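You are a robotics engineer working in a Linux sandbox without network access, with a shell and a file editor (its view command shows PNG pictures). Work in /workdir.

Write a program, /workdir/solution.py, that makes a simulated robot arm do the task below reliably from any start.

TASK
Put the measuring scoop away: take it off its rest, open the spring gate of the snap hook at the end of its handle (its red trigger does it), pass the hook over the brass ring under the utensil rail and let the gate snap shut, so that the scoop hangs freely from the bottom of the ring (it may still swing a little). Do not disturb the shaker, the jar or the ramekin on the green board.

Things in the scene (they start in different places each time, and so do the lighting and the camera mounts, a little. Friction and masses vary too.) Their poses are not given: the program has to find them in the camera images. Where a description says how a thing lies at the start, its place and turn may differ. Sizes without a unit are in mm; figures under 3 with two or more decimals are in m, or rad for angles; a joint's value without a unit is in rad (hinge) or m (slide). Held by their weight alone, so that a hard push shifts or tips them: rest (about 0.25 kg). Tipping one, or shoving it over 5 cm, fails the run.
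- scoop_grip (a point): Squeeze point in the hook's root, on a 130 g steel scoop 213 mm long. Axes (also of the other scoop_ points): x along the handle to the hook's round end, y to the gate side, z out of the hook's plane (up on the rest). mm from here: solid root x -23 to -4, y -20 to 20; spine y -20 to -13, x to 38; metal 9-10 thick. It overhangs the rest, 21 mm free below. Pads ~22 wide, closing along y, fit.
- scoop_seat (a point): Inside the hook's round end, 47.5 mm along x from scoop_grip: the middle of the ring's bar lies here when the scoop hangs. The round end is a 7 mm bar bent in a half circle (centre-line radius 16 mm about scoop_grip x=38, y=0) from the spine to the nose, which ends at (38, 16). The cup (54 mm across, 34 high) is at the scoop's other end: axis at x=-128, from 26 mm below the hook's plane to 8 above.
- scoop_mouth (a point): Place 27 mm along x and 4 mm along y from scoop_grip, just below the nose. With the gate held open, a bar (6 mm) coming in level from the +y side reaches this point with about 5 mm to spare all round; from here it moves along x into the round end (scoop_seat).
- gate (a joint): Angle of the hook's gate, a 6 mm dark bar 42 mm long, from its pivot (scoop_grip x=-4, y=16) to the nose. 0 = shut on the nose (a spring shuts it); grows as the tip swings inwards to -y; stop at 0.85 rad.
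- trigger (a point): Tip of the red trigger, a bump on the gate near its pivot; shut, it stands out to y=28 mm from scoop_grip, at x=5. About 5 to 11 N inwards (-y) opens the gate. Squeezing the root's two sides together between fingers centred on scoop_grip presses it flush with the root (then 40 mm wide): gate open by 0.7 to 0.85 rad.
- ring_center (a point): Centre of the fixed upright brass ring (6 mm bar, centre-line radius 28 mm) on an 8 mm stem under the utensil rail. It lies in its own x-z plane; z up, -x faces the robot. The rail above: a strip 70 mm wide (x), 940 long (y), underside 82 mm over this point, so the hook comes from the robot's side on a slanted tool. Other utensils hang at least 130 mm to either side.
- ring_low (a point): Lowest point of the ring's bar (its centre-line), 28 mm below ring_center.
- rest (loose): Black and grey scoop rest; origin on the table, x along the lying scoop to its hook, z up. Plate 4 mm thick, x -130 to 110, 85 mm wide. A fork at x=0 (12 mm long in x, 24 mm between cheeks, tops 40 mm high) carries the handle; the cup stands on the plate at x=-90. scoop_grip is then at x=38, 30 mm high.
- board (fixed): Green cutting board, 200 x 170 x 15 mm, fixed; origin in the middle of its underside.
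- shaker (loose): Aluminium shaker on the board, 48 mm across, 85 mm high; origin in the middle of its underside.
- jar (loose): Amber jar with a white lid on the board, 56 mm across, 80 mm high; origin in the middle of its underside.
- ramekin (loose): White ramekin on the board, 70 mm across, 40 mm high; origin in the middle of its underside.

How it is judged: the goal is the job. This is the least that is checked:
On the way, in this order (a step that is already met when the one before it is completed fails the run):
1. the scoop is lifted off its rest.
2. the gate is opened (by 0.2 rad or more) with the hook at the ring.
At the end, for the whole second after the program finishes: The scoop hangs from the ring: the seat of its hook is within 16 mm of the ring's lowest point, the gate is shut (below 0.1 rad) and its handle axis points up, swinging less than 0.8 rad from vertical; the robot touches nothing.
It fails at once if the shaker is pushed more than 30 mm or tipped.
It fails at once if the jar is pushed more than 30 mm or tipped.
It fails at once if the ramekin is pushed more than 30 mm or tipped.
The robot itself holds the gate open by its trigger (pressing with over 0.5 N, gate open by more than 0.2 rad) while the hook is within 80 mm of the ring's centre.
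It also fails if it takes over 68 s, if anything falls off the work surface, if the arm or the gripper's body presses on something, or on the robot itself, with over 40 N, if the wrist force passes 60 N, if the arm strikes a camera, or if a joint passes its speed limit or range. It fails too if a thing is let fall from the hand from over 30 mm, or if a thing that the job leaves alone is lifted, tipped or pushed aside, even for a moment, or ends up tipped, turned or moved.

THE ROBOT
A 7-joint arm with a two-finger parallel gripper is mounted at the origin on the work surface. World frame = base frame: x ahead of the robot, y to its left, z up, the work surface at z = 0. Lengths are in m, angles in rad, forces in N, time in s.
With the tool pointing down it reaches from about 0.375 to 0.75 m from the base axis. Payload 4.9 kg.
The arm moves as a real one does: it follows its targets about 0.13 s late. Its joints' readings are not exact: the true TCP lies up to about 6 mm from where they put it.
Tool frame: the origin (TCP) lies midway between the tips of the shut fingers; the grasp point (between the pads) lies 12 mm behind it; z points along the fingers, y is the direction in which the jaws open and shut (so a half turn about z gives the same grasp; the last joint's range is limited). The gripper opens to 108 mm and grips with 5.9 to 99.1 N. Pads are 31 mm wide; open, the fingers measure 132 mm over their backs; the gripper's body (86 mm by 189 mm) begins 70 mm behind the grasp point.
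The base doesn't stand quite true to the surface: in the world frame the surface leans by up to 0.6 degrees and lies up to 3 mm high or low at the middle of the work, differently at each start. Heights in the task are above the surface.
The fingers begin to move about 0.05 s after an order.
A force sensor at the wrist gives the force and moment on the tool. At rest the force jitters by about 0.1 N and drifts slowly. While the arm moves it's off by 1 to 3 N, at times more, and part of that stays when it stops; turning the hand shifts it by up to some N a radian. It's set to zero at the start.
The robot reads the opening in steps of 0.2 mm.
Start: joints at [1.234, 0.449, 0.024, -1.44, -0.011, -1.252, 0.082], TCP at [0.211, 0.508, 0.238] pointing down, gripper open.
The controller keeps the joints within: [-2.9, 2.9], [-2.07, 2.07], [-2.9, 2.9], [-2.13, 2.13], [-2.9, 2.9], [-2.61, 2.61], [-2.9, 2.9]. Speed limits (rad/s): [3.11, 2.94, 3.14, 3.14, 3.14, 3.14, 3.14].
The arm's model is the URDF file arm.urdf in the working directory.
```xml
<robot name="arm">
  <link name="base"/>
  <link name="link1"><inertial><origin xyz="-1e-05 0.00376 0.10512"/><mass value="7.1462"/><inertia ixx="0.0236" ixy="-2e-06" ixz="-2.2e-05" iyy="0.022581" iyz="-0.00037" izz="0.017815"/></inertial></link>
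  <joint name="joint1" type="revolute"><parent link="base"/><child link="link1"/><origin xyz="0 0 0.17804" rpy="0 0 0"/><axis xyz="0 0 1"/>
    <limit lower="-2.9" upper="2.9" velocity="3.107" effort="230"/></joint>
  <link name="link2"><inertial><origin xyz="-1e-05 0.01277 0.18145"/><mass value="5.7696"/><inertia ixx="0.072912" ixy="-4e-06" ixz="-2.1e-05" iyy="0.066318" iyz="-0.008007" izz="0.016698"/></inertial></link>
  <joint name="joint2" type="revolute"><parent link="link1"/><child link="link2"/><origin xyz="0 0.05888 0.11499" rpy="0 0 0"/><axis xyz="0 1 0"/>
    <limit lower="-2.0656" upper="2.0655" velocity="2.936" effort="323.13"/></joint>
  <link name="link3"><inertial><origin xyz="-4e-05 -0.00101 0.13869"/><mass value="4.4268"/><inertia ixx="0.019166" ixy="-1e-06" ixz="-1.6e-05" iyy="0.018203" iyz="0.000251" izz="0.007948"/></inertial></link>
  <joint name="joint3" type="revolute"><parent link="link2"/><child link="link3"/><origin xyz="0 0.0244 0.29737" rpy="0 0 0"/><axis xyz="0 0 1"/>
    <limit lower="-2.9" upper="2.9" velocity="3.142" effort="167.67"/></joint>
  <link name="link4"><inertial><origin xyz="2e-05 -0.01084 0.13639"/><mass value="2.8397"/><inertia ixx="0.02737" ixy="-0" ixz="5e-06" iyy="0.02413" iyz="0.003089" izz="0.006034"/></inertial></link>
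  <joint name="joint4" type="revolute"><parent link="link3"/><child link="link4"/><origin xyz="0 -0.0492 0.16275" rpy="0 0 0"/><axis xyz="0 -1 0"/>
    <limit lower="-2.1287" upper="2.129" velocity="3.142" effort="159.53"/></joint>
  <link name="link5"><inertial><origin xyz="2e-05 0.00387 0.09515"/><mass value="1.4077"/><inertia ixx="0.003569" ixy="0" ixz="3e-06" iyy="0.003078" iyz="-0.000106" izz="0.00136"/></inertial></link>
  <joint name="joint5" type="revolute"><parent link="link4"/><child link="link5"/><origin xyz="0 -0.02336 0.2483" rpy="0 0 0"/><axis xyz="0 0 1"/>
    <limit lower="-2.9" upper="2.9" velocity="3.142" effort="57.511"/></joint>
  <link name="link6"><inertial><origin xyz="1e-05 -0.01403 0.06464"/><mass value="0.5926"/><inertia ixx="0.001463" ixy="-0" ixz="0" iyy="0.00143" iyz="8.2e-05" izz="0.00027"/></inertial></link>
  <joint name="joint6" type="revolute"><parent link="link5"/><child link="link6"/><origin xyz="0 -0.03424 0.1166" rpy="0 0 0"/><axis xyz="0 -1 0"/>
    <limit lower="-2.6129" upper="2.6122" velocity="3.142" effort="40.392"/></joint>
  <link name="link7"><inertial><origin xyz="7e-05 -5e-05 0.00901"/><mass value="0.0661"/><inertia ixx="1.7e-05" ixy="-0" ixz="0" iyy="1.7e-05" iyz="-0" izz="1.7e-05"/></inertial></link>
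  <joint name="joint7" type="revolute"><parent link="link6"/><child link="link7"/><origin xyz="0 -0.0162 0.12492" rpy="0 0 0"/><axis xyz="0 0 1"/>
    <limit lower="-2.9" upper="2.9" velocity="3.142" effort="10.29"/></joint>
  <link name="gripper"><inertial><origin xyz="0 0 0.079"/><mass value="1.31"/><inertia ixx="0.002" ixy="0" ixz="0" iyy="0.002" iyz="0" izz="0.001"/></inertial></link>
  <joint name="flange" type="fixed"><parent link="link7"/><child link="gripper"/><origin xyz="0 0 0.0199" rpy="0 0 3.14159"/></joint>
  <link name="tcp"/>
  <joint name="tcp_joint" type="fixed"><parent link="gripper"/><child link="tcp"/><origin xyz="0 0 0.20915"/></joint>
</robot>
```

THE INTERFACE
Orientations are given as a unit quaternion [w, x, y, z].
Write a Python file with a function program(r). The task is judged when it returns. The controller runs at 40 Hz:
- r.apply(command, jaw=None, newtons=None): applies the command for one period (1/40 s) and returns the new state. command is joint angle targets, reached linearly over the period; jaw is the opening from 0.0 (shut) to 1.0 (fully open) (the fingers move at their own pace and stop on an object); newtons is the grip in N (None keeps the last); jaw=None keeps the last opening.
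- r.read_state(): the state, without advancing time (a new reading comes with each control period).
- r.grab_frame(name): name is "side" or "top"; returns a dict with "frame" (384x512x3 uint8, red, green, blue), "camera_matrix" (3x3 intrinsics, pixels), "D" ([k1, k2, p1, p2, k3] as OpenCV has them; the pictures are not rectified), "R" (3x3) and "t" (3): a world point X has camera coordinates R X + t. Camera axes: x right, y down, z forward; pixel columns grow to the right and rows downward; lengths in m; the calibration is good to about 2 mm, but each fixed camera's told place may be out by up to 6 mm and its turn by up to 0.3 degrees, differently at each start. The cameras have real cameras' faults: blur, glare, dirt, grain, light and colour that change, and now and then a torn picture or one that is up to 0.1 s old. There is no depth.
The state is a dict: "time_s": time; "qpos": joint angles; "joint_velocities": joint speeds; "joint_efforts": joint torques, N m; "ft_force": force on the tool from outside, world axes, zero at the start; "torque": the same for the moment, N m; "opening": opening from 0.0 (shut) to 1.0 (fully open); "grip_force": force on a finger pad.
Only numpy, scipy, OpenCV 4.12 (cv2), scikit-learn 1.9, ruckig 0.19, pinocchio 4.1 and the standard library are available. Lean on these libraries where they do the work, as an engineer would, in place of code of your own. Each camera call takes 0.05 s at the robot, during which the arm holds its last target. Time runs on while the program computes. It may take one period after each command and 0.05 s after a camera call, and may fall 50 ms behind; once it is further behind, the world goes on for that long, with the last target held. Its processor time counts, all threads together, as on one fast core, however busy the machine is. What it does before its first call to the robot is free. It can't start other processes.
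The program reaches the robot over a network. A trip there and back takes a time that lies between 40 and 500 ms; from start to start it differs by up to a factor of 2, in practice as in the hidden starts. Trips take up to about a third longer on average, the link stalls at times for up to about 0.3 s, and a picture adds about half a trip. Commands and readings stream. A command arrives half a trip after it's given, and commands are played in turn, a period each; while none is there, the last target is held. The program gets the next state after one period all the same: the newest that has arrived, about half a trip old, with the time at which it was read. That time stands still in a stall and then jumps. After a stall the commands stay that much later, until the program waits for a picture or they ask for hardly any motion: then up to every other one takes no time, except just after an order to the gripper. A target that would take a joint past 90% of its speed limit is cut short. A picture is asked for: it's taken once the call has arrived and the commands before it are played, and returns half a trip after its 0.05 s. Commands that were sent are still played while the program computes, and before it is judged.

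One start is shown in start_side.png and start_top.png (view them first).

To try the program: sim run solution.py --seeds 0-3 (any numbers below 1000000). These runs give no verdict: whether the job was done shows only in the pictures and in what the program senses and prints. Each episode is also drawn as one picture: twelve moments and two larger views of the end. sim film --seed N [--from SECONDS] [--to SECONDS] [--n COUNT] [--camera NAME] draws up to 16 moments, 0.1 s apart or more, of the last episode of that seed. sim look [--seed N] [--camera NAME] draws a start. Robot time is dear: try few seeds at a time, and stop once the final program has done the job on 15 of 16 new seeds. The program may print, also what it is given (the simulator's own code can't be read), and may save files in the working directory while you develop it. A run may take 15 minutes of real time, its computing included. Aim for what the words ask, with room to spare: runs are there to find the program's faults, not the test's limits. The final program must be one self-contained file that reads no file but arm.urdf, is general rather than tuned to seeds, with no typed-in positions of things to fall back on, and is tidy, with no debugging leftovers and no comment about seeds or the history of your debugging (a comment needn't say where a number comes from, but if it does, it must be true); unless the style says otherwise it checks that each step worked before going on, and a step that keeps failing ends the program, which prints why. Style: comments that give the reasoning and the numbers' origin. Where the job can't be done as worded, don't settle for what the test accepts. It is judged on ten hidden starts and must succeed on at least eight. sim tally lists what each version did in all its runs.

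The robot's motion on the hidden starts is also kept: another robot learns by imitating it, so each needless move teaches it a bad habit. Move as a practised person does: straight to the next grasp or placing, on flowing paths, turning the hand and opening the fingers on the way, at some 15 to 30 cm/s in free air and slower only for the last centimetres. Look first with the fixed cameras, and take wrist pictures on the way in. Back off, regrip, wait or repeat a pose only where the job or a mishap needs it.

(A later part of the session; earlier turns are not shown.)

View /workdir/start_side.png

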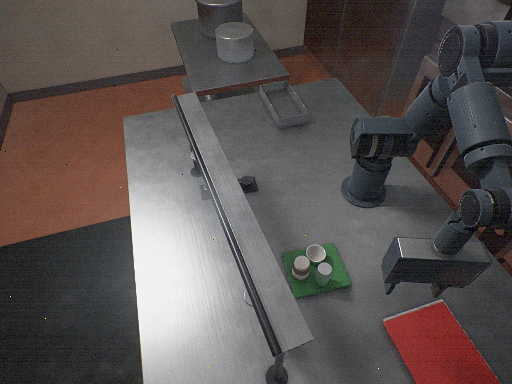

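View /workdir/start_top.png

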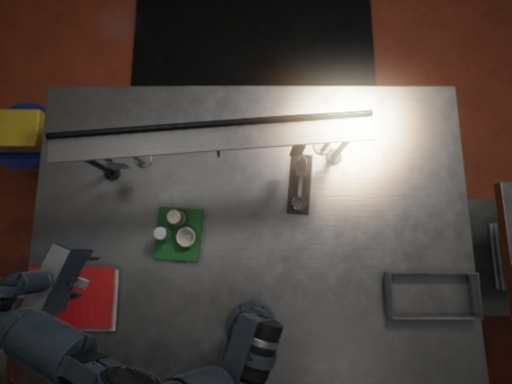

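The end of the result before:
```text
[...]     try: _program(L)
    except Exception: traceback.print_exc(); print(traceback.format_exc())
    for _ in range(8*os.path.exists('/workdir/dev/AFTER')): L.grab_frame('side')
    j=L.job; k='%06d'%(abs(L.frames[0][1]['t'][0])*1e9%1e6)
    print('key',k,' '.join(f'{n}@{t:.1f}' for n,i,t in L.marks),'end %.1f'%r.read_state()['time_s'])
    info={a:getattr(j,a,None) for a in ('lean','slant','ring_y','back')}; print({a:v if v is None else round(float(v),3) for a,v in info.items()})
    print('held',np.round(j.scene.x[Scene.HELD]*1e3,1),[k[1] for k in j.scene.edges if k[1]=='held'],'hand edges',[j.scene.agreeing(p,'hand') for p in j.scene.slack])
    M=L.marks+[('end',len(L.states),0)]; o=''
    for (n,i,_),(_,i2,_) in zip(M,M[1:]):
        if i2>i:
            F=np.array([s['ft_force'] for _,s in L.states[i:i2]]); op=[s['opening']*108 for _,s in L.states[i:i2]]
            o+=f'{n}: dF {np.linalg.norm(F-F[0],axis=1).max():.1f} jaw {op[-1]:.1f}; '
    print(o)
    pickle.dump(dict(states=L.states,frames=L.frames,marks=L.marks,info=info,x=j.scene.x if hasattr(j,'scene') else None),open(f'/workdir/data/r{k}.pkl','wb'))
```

```bash
cd /workdir && sed -n 268,560p solution.py
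```

```bash
cd /workdir && sed -n 560,775p solution.py
```

```bash
cd /workdir && sim run solution.py --seeds 100-103
```

```text
    return [(centre + radius * d, d.mean(0) * (1 if lighter_outside else -1)) for d in radial]


def dark_rod(a, b, radius, count, eye):
    a, b = np.array(a), np.array(b)
    side = unit(np.cross(b - a, eye - a))
    return [piece for s in (side, -side) for piece in line(a + radius * s, b + radius * s, count, s)]


def rail_outline(eye):
    """Tube, posts and feet. The strip is left out, being steel on steel."""
    out = dark_rod((TUBE_X, -0.46, TUBE_Z), (TUBE_X, 0.46, TUBE_Z), TUBE_R, 12, eye)
    for s in (1, -1):
        end = np.array([TUBE_X, s * TUBE_HALF, TUBE_Z])
        out += line(end - 0.004 * EX, end + 0.004 * EX, 1, s * EY)
        out += dark_rod((POST_X, s * POST_Y, 0.07), (POST_X, s * POST_Y, 0.33), POST_R, 4, eye)
        front = np.degrees(np.arctan2(eye[1] - s * POST_Y, eye[0] - POST_X))  # the post hides the back
        out += arc((POST_X, s * POST_Y, FOOT_Z), FOOT_R, front - 140, front + 140, 7, True)
    return out


def rest_outline(eye):
    out = []
    for s, x in ((1, 0.110), (-1, -0.130)):
        out += line((-0.122, s * 0.0425, 0.002), (0.102, s * 0.0425, 0.002), 5, s * EY)
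        out += line((x, -0.036, 0.002), (x, 0.036, 0.002), 3, s * EX)
    return out


def scoop_outline(eye):
    """Root, cup and handle (18 mm wide in the pictures), bright on the black plate."""
    out = line((-0.004, -0.010, 0.003), (-0.004, 0.008, 0.003), 1, -EX)
    out += arc((-0.128, 0, 0.007), 0.027, 45, 315, 6, False)
    for s in (1, -1):
        out += line((-0.095, s * 0.009, 0), (-0.050, s * 0.009, 0), 2, -s * EY)
        out += line((-0.023, s * 0.012, 0), (-0.023, s * 0.017, 0), 1, EX)
    return out


def hand_outline(eye):
    """The silhouette of the gripper's body and the rim of its bright back."""
    box = np.array([[-BOX_X, -BOX_Y, BOX_BACK], [BOX_X, BOX_Y, BOX_FRONT]])
    facing = np.array([eye < box[0], eye > box[1]])
    out = []
    for axis, count in enumerate((2, 6, 3)):
        u, v = (axis + 1) % 3, (axis + 2) % 3
        for i, j in np.ndindex(2, 2):
            ends = np.zeros((2, 3))
            ends[:, axis] = box[:, axis] + (0.007, -0.007)  # keeps off the corners
            ends[:, u], ends[:, v] = box[i, u], box[j, v]
            if facing[i, u] != facing[j, v]:
                out += line(*ends, count)
            elif facing[i, u] and ends[:, 2].max() == BOX_BACK:
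                if axis == 0:
                    ends[:, 1] *= LID_Y / BOX_Y
                out += line(*ends, count)
    return out


OUTLINES = {"rail": rail_outline, "rest": rest_outline, "scoop": scoop_outline, "hand": hand_outline}
# What the hand hides, as boxes in the tool frame: its body, the bracket on its side, its fingers.
HAND_BOXES = np.array([[(-0.030, -0.098, -0.21), (0.030, 0.098, -0.085)],
                       [(-0.062, -0.020, -0.13), (0.000, 0.020, -0.075)],
                       [(-0.019, -0.068, -0.09), (0.019, 0.068, 0.003)]])


def behind_box(T, low, high, eye, points):
    """Does the sight line from eye to each point cross the box, which is given in the frame T?"""
    eye, points = local(T, eye), local(T, points)
    with np.errstate(divide="ignore", invalid="ignore"):
        a, b = (low - eye) / (points - eye), (high - eye) / (points - eye)
    enter, leave = np.minimum(a, b).max(-1), np.maximum(a, b).min(-1)
    return (enter < leave) & (enter < 1)


class Scene:
    """One least-squares estimate x of all that stands between a pixel and a joint angle."""

    CAMERA = {"top": slice(0, 6), "side": slice(6, 12)}  # shift and turn from the told pose
    TABLE = slice(12, 15)  # height and two leans
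    RAIL, REST, SCOOP = slice(15, 18), slice(18, 21), slice(21, 24)  # x, y, yaw; the scoop's on its rest
    JOINTS = slice(24, 31)  # true angle less reading
    HELD = slice(31, 35)  # shift and yaw of the scoop in the fingers
    # Standard deviations beforehand. Those of cameras, table and joints are about half the task's bounds.
    SPREAD = np.r_[([0.003] * 3 + [0.002] * 3) * 2, 0.002, 0.005, 0.005, [0.05] * 6, 0.001, 0.001, 0.01,
                   [0.003] * 7, 0.003, 0.001, 0.002, 0.05]

    def __init__(self, rail, rest):
        self.prior = np.zeros(len(self.SPREAD))
        self.prior[self.RAIL], self.prior[self.REST] = rail, rest
        self.x, self.spread = self.prior.copy(), self.SPREAD
        self.edges, self.slack = {}, {}
        self.grasp = None  # the tool's intended pose in the held scoop's frame

    def add_look(self, pictures):
        """Give the hand 1 mm and 1 mrad of slack in these pictures, for what joint offsets don't explain."""
        for p in pictures:
            self.slack[p] = slice(len(self.x), len(self.x) + 6)
        self.x, self.prior = np.r_[self.x, [0] * 6], np.r_[self.prior, [0] * 6]
        self.spread = np.r_[self.spread, [0.001] * 6]

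    def latest_slack(self):
        return pose(self.x[-6:-3], self.x[-3:])

    def slip(self, x=None):
        """The held scoop's pose in the frame where it was meant to be."""
        held = (self.x if x is None else x)[self.HELD]
        return pose(held[:3], held[3] * EZ)

    def camera_pose(self, picture, x=None):
        error = (self.x if x is None else x)[self.CAMERA[picture.name]]
        return picture.told @ pose(error[:3], error[3:])

    def pose_of(self, thing, picture=None, x=None):
        x = self.x if x is None else x
        if thing == "hand":
            slack = x[self.slack[picture]]
            return tool_pose(picture.q + x[self.JOINTS]) @ pose(slack[:3], slack[3:])
        if thing == "held":
            return self.pose_of("hand", picture, x) @ np.linalg.inv(self.grasp) @ self.slip(x)
        if thing == "scoop":
            dx, dy, yaw = x[self.SCOOP]
            return self.pose_of("rest", x=x) @ pose(GRIP_ON_REST + (dx, dy, 0), yaw * EZ)
        height, roll, pitch = x[self.TABLE]
        px, py, yaw = x[self.RAIL if thing == "rail" else self.REST]
        middle = 0.55  # of the arm's reach: the table leans about this point
        return pose((middle, 0, height), (roll, pitch, 0)) @ pose((px - middle, py, 0), yaw * EZ)

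    def hidden(self, picture, points, thing):
        """Which of a thing's world points lie behind the arm, the hand or the rail?"""
        eye = self.camera_pose(picture)[:3, 3]
        rail, links = self.pose_of("rail"), link_poses(picture.q + self.x[self.JOINTS])
        sight, centres = points - eye, ball_centres(links, ARM) - eye
        along = np.clip(sight @ centres.T / (sight ** 2).sum(-1, keepdims=True), 0, 1)
        miss = np.linalg.norm(along[..., None] * sight[..., None, :] - centres, axis=-1)
        out = (miss < ARM[:, 4] + 0.004).any(-1)
        if thing != "hand":
            for low, high in HAND_BOXES:
                out |= behind_box(links[7], low, high, eye, points)
        pad = 0.001 if thing == "ring" else 0.006  # of the ring every pixel is needed
        low, high = (STRIP_X - pad, -0.48, STRIP_Z - 0.004), (TUBE_X + TUBE_R + pad, 0.48, STRIP_Z + 0.004)
        return out | (local(rail, points)[..., 2] < STRIP_Z - 0.02) & behind_box(rail, low, high, eye, points)

    def measure(self, picture, thing, reach):
        """Find a thing's edges within reach pixels of where the estimate puts them."""
        self.edges.pop((picture, thing), None)
        T, camera = self.pose_of(thing, picture), self.camera_pose(picture)
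        points, lighter = (np.array(a) for a in zip(*OUTLINES[thing](local(T, camera[:3, 3]))))
        pixels = picture.project(place(T, points), camera)
        seen = ((pixels > 4) & (pixels < np.array(picture.grey.shape[::-1]) - 5)).all((1, 2))
        seen &= ~self.hidden(picture, place(T, points[:, [0, -1]]), thing).any(1)
        if not seen.any():
            return
        points, lighter, pixels = points[seen], lighter[seen], pixels[seen]
        normal = square_to(pixels[:, -1] - pixels[:, 0])
        to_light = picture.project(place(T, points[:, 0] + 0.001 * lighter), camera) - pixels[:, 0]
        sign = np.sign(np.round((to_light * normal).sum(1), 6))[:, None]

        # Slope of the brightness across each piece, in grey levels a pixel, at quarter pixels.
        steps = np.arange(-reach - 1, reach + 1.01, 0.25)
        profile = sample(picture.grey, pixels[:, :, None] + steps[:, None] * normal[:, None, None]).mean(1)
        slope, steps = 4 * gaussian_filter1d(profile, 2.0, order=1, mode="nearest")[:, 4:-4], steps[4:-4]
        slope = np.where(sign == 0, abs(slope), sign * slope)

        # The strongest peak, near ones preferred, refined by a parabola.
        peak = (slope[:, 1:-1] >= slope[:, :-2]) & (slope[:, 1:-1] > slope[:, 2:])
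        rank = np.where(peak, slope[:, 1:-1], 0) * np.exp(-0.5 * (steps[1:-1] / reach) ** 2)
        k = rank.argmax(1) + 1
        a, b, c = (slope[np.arange(len(k)), k + d] for d in (-1, 0, 1))
        offset = steps[k] + 0.125 * (a - c) / np.minimum(a - 2 * b + c, -1e-6)
        found, middle = rank.max(1) > 2, points.mean(1)
        pixel = picture.project(place(T, middle), camera) + offset[:, None] * normal
        # Bevels and highlights make the hand's edges about twice as uncertain; faint edges count less.
        sigma = (0.35 if thing == "hand" else 0.18) + 1.2 / np.maximum(b, 1)
        if found.any():
            self.edges[picture, thing] = middle[found], normal[found], pixel[found], sigma[found]

    def measure_hook(self, picture):
        """Find the held hook's round end within 4 pixels (12 mm) of the estimate; say whether it was seen.
        Polished steel is darker than the table in places and brighter in others, so either counts."""
        T, camera = self.pose_of("held", picture), self.camera_pose(picture)
        angles = np.radians(np.linspace(-80, 85, 20))
        spine = np.linspace((0.022, -BEND_R, 0), (BEND_X, -BEND_R, 0), 4)
        bar = place(T, np.r_[spine, np.c_[BEND_X + BEND_R * np.cos(angles), BEND_R * np.sin(angles), 0 * angles]])
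        seen = ~self.hidden(picture, bar, "held")
        if seen.mean() < 0.5:
            return False
        pixels = picture.project(bar, camera)
        across = square_to(np.gradient(pixels, axis=0))[seen]
        steps = np.arange(-4, 4.01, 0.125)
        shifts = np.stack(np.meshgrid(steps, steps), -1).reshape(-1, 2)
        pixels, image = pixels[seen] + shifts[:, None], cv2.GaussianBlur(picture.log, (0, 0), 0.5)
        left, right = (sample(image, pixels + s * across) - sample(image, pixels) for s in (2.2, -2.2))
        ridge = np.where(left * right > 0, np.minimum(abs(left), abs(right)), 0)
        score = np.sqrt(ridge + 0.01).mean(1)  # the root keeps one highlight from deciding
        shift = shifts[score.argmax()]
        if score.max() - np.median(score) < 0.05 or abs(shift).max() >= 4:
            return False
        middle = np.array([BEND_X * EX] * 2)
        pixel = picture.project(place(T, middle), camera) + shift
        self.edges[picture, "held"] = middle, np.eye(2), pixel, np.full(2, 0.5)
        return True

    def misses(self, key, x):
        """Pixels by which the estimate x misses each edge of one thing in one picture."""
        (picture, thing), (point, normal, pixel, _) = key, self.edges[key]
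        expected = picture.project(place(self.pose_of(thing, picture, x), point), self.camera_pose(picture, x))
        return ((expected - pixel) * normal).sum(1)

    def agreeing(self, picture, thing):
        """How many of a thing's edges the estimate meets to 0.7 pixels."""
        return int((abs(self.misses((picture, thing), self.x)) < 0.7).sum()) if (picture, thing) in self.edges else 0

    def linearise(self, key):
        """Misses and their Jacobian, in standard deviations."""
        picture, thing = key
        if thing in ("hand", "held"):
            own = self.JOINTS, self.slack[picture], self.HELD
        else:
            own = self.TABLE, self.RAIL, self.REST, self.SCOOP
        miss, sigma = self.misses(key, self.x), self.edges[key][3]
        J = np.zeros((len(miss), len(self.x)))
        for i in np.r_[(self.CAMERA[picture.name], *own)]:
            x = self.x.copy()
            x[i] += 1e-5
            J[:, i] = (self.misses(key, x) - miss) / 1e-5
        return miss / sigma, J / sigma[:, None]

    def solve(self, tolerance=1.0):
        """A Gauss-Newton step with ever tighter Cauchy weights: edges that miss by more than tolerance
        standard deviations fade out. The unknowns are so small that one linearisation serves."""
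        if not self.edges:
            return
        miss, J = (np.concatenate(a) for a in zip(*map(self.linearise, self.edges)))
        step = np.zeros(len(self.x))
        for scale in tolerance * np.array([4, 2, 1.5, 1, 1, 1]):
            weight = 1 / (1 + ((miss + J @ step) / scale) ** 2)
            H = J.T @ (weight[:, None] * J) + np.diag(self.spread ** -2)
            step = -np.linalg.solve(H, J.T @ (weight * miss) + (self.x - self.prior) / self.spread ** 2)
        self.x += step

    def fit(self, pictures, things, reaches=(4, 3, 2, 1.5)):
        for reach in reaches:
            for picture in pictures:
                for thing in things:
                    self.measure(picture, thing, reach)
            self.solve()

    def forget(self, *things):
        """Drop the edges of things that may have moved."""
        self.edges = {key: e for key, e in self.edges.items() if key[1] not in things}


# ---------------------------------------------------------------- planning

LIMIT = np.array([2.9, 2.07, 2.9, 2.13, 2.9, 2.61, 2.9]) - 0.02  # the controller's, less a margin
JOINT_AXES = np.array([EZ, EY, EZ, -EY, EZ, -EY, EZ])  # from the URDF


def solve_ik(target, q, weight=np.zeros(7), posture=0.0):
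    """Joints near q for a tool pose. The spare freedom draws the weighted joints towards posture."""
    q = q.copy()
    for _ in range(30):
        T = tool_pose(q)
        error = np.r_[target[:3, 3] - T[:3, 3], pin.log3(target[:3, :3] @ T[:3, :3].T)]
        J = pin.computeFrameJacobian(MODEL, DATA, q, TCP, pin.LOCAL_WORLD_ALIGNED)
        step = np.linalg.solve(1e5 * J.T @ J + np.diag(weight + 0.5), 1e5 * J.T @ error + weight * (posture - q))
        size = abs(step).max()
        q += step * 0.4 / max(size, 0.4)
        if size < 2e-4:
            break
    return q


def posture_for(target, swivel=None):
    """Elbow-up joints for a tool pose, with joint 3 at swivel, or else with joints 3 and 5 both small."""
    q = np.array([np.arctan2(target[1, 3], target[0, 3]), 0.5, 0, -1.7, 0, -0.8, 0])
    if swivel is None:
        return solve_ik(target, q, np.array([0, 0, 1.0, 0, 1.0, 0, 0]))
    q[[0, 2]] += -0.7 * swivel, swivel  # joint 1 turns against joint 3 to keep the hand in place
    return solve_ik(target, q, 20 * np.eye(7)[2], swivel)


def track(targets, q):
    """Joints along a row of tool poses, each time with the least change."""
    path = []
    for target in targets:
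        q = solve_ik(target, q)
        path.append(q)
    return np.array(path)


def reachable(targets, path):
```

```text
def reachable(targets, path):
    """Does the path meet the poses with 0.015 rad left for the joint offsets that are yet to be found?"""
    return ((abs(path) < LIMIT - 0.015).all()
            and all(abs(tool_pose(q) - T).max() < 1e-3 for T, q in zip(targets, path)))


def hand_balls(jaw):
    """Forearm and gripper. The body is dotted closely on the face that leads towards the rail."""
    rows = [(7, x, y, z, 0.003) for x, across, along in ((0.024, 9, 5), (0, 2, 3), (-0.024, 5, 2))
            for y in np.linspace(-0.092, 0.092, across) for z in np.linspace(-0.101, -0.207, along)]
    rows.append((7, -0.042, 0, -0.100, 0.024))  # the bracket
    for s in (1, -1):
        rows += balls(7, (0, s * (jaw / 2 + 0.004), -0.016), (0, s * (jaw / 2 + 0.008), -0.070), 0.017, 3)
    return np.array(FOREARM + rows)


def laden_balls(grasp):
    """The same with the scoop in the fingers: hook and handle, then the cup."""
    rows = np.array(balls(7, (BEND_X, 0, 0), (-0.10, 0, 0), 0.02, 6) + [(7, -0.128, 0, -0.009, 0.032)])
    rows[:, 1:4] = local(grasp, rows[:, 1:4])
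    return np.vstack([hand_balls(0.04), rows])


class Obstacles:
    """Rounded boxes, as (frame, low corner, high corner, radius). Those of the rail run on behind it and
    above it, so that the way out of them always leads towards the robot."""

    def __init__(self, rail, ring_y, board, board_half):
        self.boxes = [(rail, (STRIP_X, -TUBE_HALF, RING_Z + 0.082), (1, TUBE_HALF, 2), 0),
                      (rail, (0, ring_y, RING_Z), (1, ring_y, RING_Z), RING_R + 0.003),
                      (board, (*-board_half, -1), (*board_half, 0.100), 0)]  # up to the shaker's top
        self.boxes += [(rail, (POST_X, y, -1), (1, y, 2), POST_R) for y in (POST_Y, -POST_Y)]
        # The utensils are part of the stand; like its shape, their outlines were measured in pictures.
        for y, half in ((0.35, 0.035), (-0.27, 0.025)):  # spatulas
            self.boxes.append((rail, (-0.005, y - half, 0.135), (1, y + half, 2), 0))
        for y in (0.26, -0.36):  # ladles: bowl and handle
            self.boxes.append((rail, (0.015, y, 0.173), (1, y, 0.173), 0.032))
            self.boxes.append((rail, (-0.005, y - 0.008, 0.173), (1, y + 0.008, 2), 0))
        # Free paths also stay above the rest and the scoop on it.
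        self.floor = [(rail, (-2, -2, -1), (2, 2, 0.030), 0)]

    def gaps(self, centres, radii, floor):
        """Each ball's gap to the nearest box (negative inside it), and the direction that widens it."""
        best, away = np.full(centres.shape[:-1], np.inf), np.zeros(centres.shape)
        for T, low, high, rounding in self.boxes + (self.floor if floor else []):
            p = local(T, centres) - (np.array(low) + high) / 2
            d = abs(p) - (np.array(high) - low) / 2
            most = np.maximum(np.maximum(d[..., 0], d[..., 1]), d[..., 2])[..., None]
            out = np.where(most > 0, np.maximum(d, 0), d == most)
            length = np.sqrt(np.einsum("...i,...i", out, out))
            gap = np.where(most[..., 0] > 0, length, most[..., 0]) - radii - rounding
            closer = gap < best
            best[closer] = gap[closer]
            away[closer] = (out[closer] * np.sign(p[closer]) / length[closer, None]) @ T[:3, :3].T
        return best, away

    def clearance(self, path, body):
        centres = ball_centres(np.array([link_poses(q) for q in path]), body)
        return self.gaps(centres, body[:, 4], False)[0].min()


def free_path(first, last, body, obstacles, margin=0.035):
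    """A short, smooth joint path that keeps the margin from the obstacles where it can: a cubic B-spline
    whose first and last control points are given and whose five middle ones are optimised."""
    count = len(first) + 5 + len(last)
    spline = BSpline(np.r_[[0] * 3, np.linspace(0, 1, count - 2), [1] * 3], np.eye(count), 3)
    basis = spline(np.linspace(0, 1, 24))
    free = slice(len(first), len(first) + 5)
    control = np.vstack([first, np.linspace(first[-1], last[0], 7)[1:-1], last])
    # The cost sums, with these weights, the squares of joint bends, joint steps, tool steps and shortfalls.
    bend, stride = np.diff(basis, 2, axis=0), np.diff(basis, axis=0)
    stiffness, directness, caution = 60 * bend.T @ bend + 3 * stride.T @ stride, 30, 60
    body = np.vstack([body, (7, 0, 0, 0, 0)])  # the last ball is the TCP
    moved_by = (body[:, 0] >= np.arange(7)[:, None]).astype(float)

    def cost(x):
        control[free] = x.reshape(-1, 7)
        links = np.array([link_poses(q) for q in basis @ control])
        centres = ball_centres(links, body)
        gap, away = obstacles.gaps(centres, body[:, 4], True)
        short, steps = np.maximum(margin - gap, 0), np.diff(centres[:, -1], axis=0)
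        # The gradient by the balls' centres acts like a force; its moments about the joints are wanted.
        force = -caution * short[..., None] * away
        force[1:, -1] += directness * steps
        force[:-1, -1] -= directness * steps
        axes = np.einsum("kjab,jb->kja", links[:, :7, :3, :3], JOINT_AXES)
        moment = moved_by @ np.cross(centres, force) - np.cross(links[:, :7, :3, 3], moved_by @ force)
        gradient = basis.T @ (axes * moment).sum(-1) + stiffness @ control
        value = caution * (short ** 2).sum() + directness * (steps ** 2).sum() + (control * (stiffness @ control)).sum()
        return value, 2 * gradient[free].ravel()

    bound = np.tile(LIMIT - 0.015, 5)
    ends = obstacles.clearance([first[0], last[-1]], body)
    for _ in range(3):
        result = minimize(cost, control[free].ravel(), jac=True, method="L-BFGS-B", bounds=np.c_[-bound, bound],
                          options=dict(maxfun=40, ftol=1e-4))
        control[free] = result.x.reshape(-1, 7)
        path = spline(np.linspace(0, 1, 80)) @ control
        gap = obstacles.clearance(path, body)
        if gap > min(0.012, ends - 0.002):
            return path
        caution *= 4
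    if gap < min(0, ends) - 0.004:
        raise Failure("there is no free path for the arm")
    return path


def timed(path, speed, acceleration=0.6):
    """Joint targets, one a period, that follow a path from rest to rest. speed is the tool's limit in m/s,
    one figure or one a point. A radian of the fastest joint counts as 0.2 m, which at 0.3 m/s keeps the
    joints to about half their speed limits."""
    tool = np.array([tool_pose(q)[:3, 3] for q in path])
    ds = np.maximum(np.linalg.norm(np.diff(tool, axis=0), axis=1), 0.2 * abs(np.diff(path, axis=0)).max(1)) + 1e-7
    v = np.broadcast_to(speed, len(path)).astype(float)
    v[[0, -1]] = 0
    for i in range(len(ds)):
        v[i + 1] = min(v[i + 1], np.sqrt(v[i] ** 2 + 2 * acceleration * ds[i]))
    for i in reversed(range(len(ds))):
        v[i] = min(v[i], np.sqrt(v[i + 1] ** 2 + 2 * acceleration * ds[i]))
    s, t = np.r_[0, np.cumsum(ds)], np.r_[0, np.cumsum(2 * ds / (v[1:] + v[:-1]))]
    # Blurring the progress over about 0.1 s takes the corners off the acceleration.
    progress = np.interp(np.arange(-3 * DT, t[-1] + 5 * DT, DT), t, s)
    return CubicSpline(s, path)(gaussian_filter1d(progress, 2.0, mode="nearest", truncate=2))


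# ---------------------------------------------------------------- the job

TRIES = 3
FAST, NEAR, SLOW = 0.30, 0.08, 0.03  # m/s in free air, for the last centimetres, and through the mouth
APPROACH_MM, RELEASE_MM = 72.0, 80.0  # root and trigger are 48 mm wide; the cup, which swings, 54
FIRM_N = 45.0
LIGHT_N = 14.0  # just over the trigger's 11 N: the gate stays open, but the scoop can turn in the pads
HOVER = 0.038  # lifts the fingertips, and later the cup, over the rest's 40 mm fork

# The pads' front edge, along the scoop from its grip point. It lies far enough past the trigger's tip,
# which swings from 5 to 11 mm, and leaves the ring's 6 mm bar a gap of 18 mm up to the nose.
PAD_FRONT = 0.0165
# The trigger's tip sticks to its pad as it swings those 6 mm, and so levers the scoop round. Met with the
# hand turned by this angle about the far pad's front edge, the root ends up flush between the pads.
PRE_TURN = np.radians(7)
NOSE_X = 0.0345  # the nose's near side: 38 mm less half the 7 mm bar
BESIDE = (0.045, 0.052)  # the ring's bar in the hook's plane before hooking; the top camera sees both
INSIDE = (0.043, 0.0)  # and after it: clear of the gate's sweep, 4.5 mm short of the seat
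# From the ring's centre to the grip point. The scoop is turned at SLACK_RADIUS, where the hook's end rides
# high on the ring's far side and the cup sweeps some 10 mm further from what stands on the board. It is then
# drawn down to SEAT_RADIUS; at 75.5 mm (28 + 47.5) it would be taut and be dragged out of the pads.
SLACK_RADIUS, SEAT_RADIUS = 0.062, 0.0735


def grasp_for(lean):
    """The tool's pose in the scoop's frame, the hand leaning back over the handle. A leaning pad's front
    corner rises, so it goes up to 2.5 mm deeper to keep the trigger covered."""
    middle = PAD_FRONT - PAD_HALF / np.cos(lean), 0, -0.004 * np.sin(lean)
    return pose(middle, (np.pi - lean) * EY) @ pose(PAD_BACK * EZ, np.pi * EZ)


def below(radius, angle):
    """A place in the ring's plane, by its angle below the level on the robot's side."""
    return -radius * np.array([np.cos(angle), 0, np.sin(angle)])


def last_angle(slant):
    """How far round the ring the grip point goes. At 50 degrees past the tool's slant from the vertical
    the gripper's body is still about 6 mm from the ring."""
    return min(slant + np.radians(50), np.radians(90))


def way_round(lean, slant, count):
    """The grip point's places in the ring's frame, from just hooked to seated."""
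    s = np.linspace(0, 1, count)

    def ease(start, end):
        return np.sin(np.pi / 2 * np.clip((s - start) / (end - start), 0, 1))

    hooked, first = RING_R + INSIDE[0], slant - lean
    angle = first + (last_angle(slant) - first) * ease(0, 0.85)
    radius = hooked + (SLACK_RADIUS - hooked) * ease(0, 0.5) ** 2 + (SEAT_RADIUS - SLACK_RADIUS) * ease(0.62, 1) ** 2
    return [below(*p) for p in zip(radius, angle)]


class Robot:
    """Streams joint targets, watches the wrist force and takes pictures."""

    def __init__(self, r):
        self.r = r
        self.state = r.read_state()
        self.q = np.array(self.state["qpos"])
        self.trail = [self.q]

    def step(self, q, jaw_mm=None, newtons=None):
        self.q = q = np.clip(q, -LIMIT, LIMIT)
        self.trail.append(q)
        self.state = self.r.apply(q, jaw=None if jaw_mm is None else jaw_mm / JAW_MM, newtons=newtons)

    def move(self, path, speed, limit, jaw_mm=None, newtons=None):
        """Follow a joint path; stop and return False if the force changes by more than limit newtons."""
        before = self.force()
        for q in timed(path, speed):
            self.step(q, jaw_mm, newtons)
            jaw_mm = newtons = None
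            if np.linalg.norm(self.force() - before) > limit:
                return False
        return True

    def back_out(self, mark):
        """Go back the way the arm came, to where it was when the trail had this length."""
        for q in self.trail[mark - 1:][::-1]:
            self.step(q)

    def wait_for(self, done, seconds):
        for _ in range(round(seconds / DT)):
            if done():
                return True
            self.step(self.q)
        return False
```

```text
seed 100: ran (16.69 s, 0.61 s of it while the program computed)
  peaks (forces smoothed over 0.04 s; joint_speed as a share of its limit): {'wrist_N': 4.28, 'joint_speed': 0.3}
  printed:
    The scoop hangs on the ring.
seed 101: ran (17.41 s, 0.61 s of it while the program computed)
  peaks (forces smoothed over 0.04 s; joint_speed as a share of its limit): {'wrist_N': 4.83, 'joint_speed': 0.47}
  printed:
    The scoop hangs on the ring.
seed 102: ran (2.62 s, 0.75 s of it while the program computed)
  peaks (forces smoothed over 0.04 s; joint_speed as a share of its limit): {'wrist_N': 0.02, 'joint_speed': 0.0}
  printed:
    Stopped: the hand cannot get at the scoop: it lies too close to the rail
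seed 103: ran (15.23 s, 0.6 s of it while the program computed)
  peaks (forces smoothed over 0.04 s; joint_speed as a share of its limit): {'wrist_N': 3.37, 'joint_speed': 0.22}
  printed:
    The scoop hangs on the ring.
seed 100 drawn, picture: /workdir/pics/film_54_100.png
seed 101 drawn, picture: /workdir/pics/film_54_101.png
seed 103 drawn, picture: /workdir/pics/film_54_103.png
4 run
```

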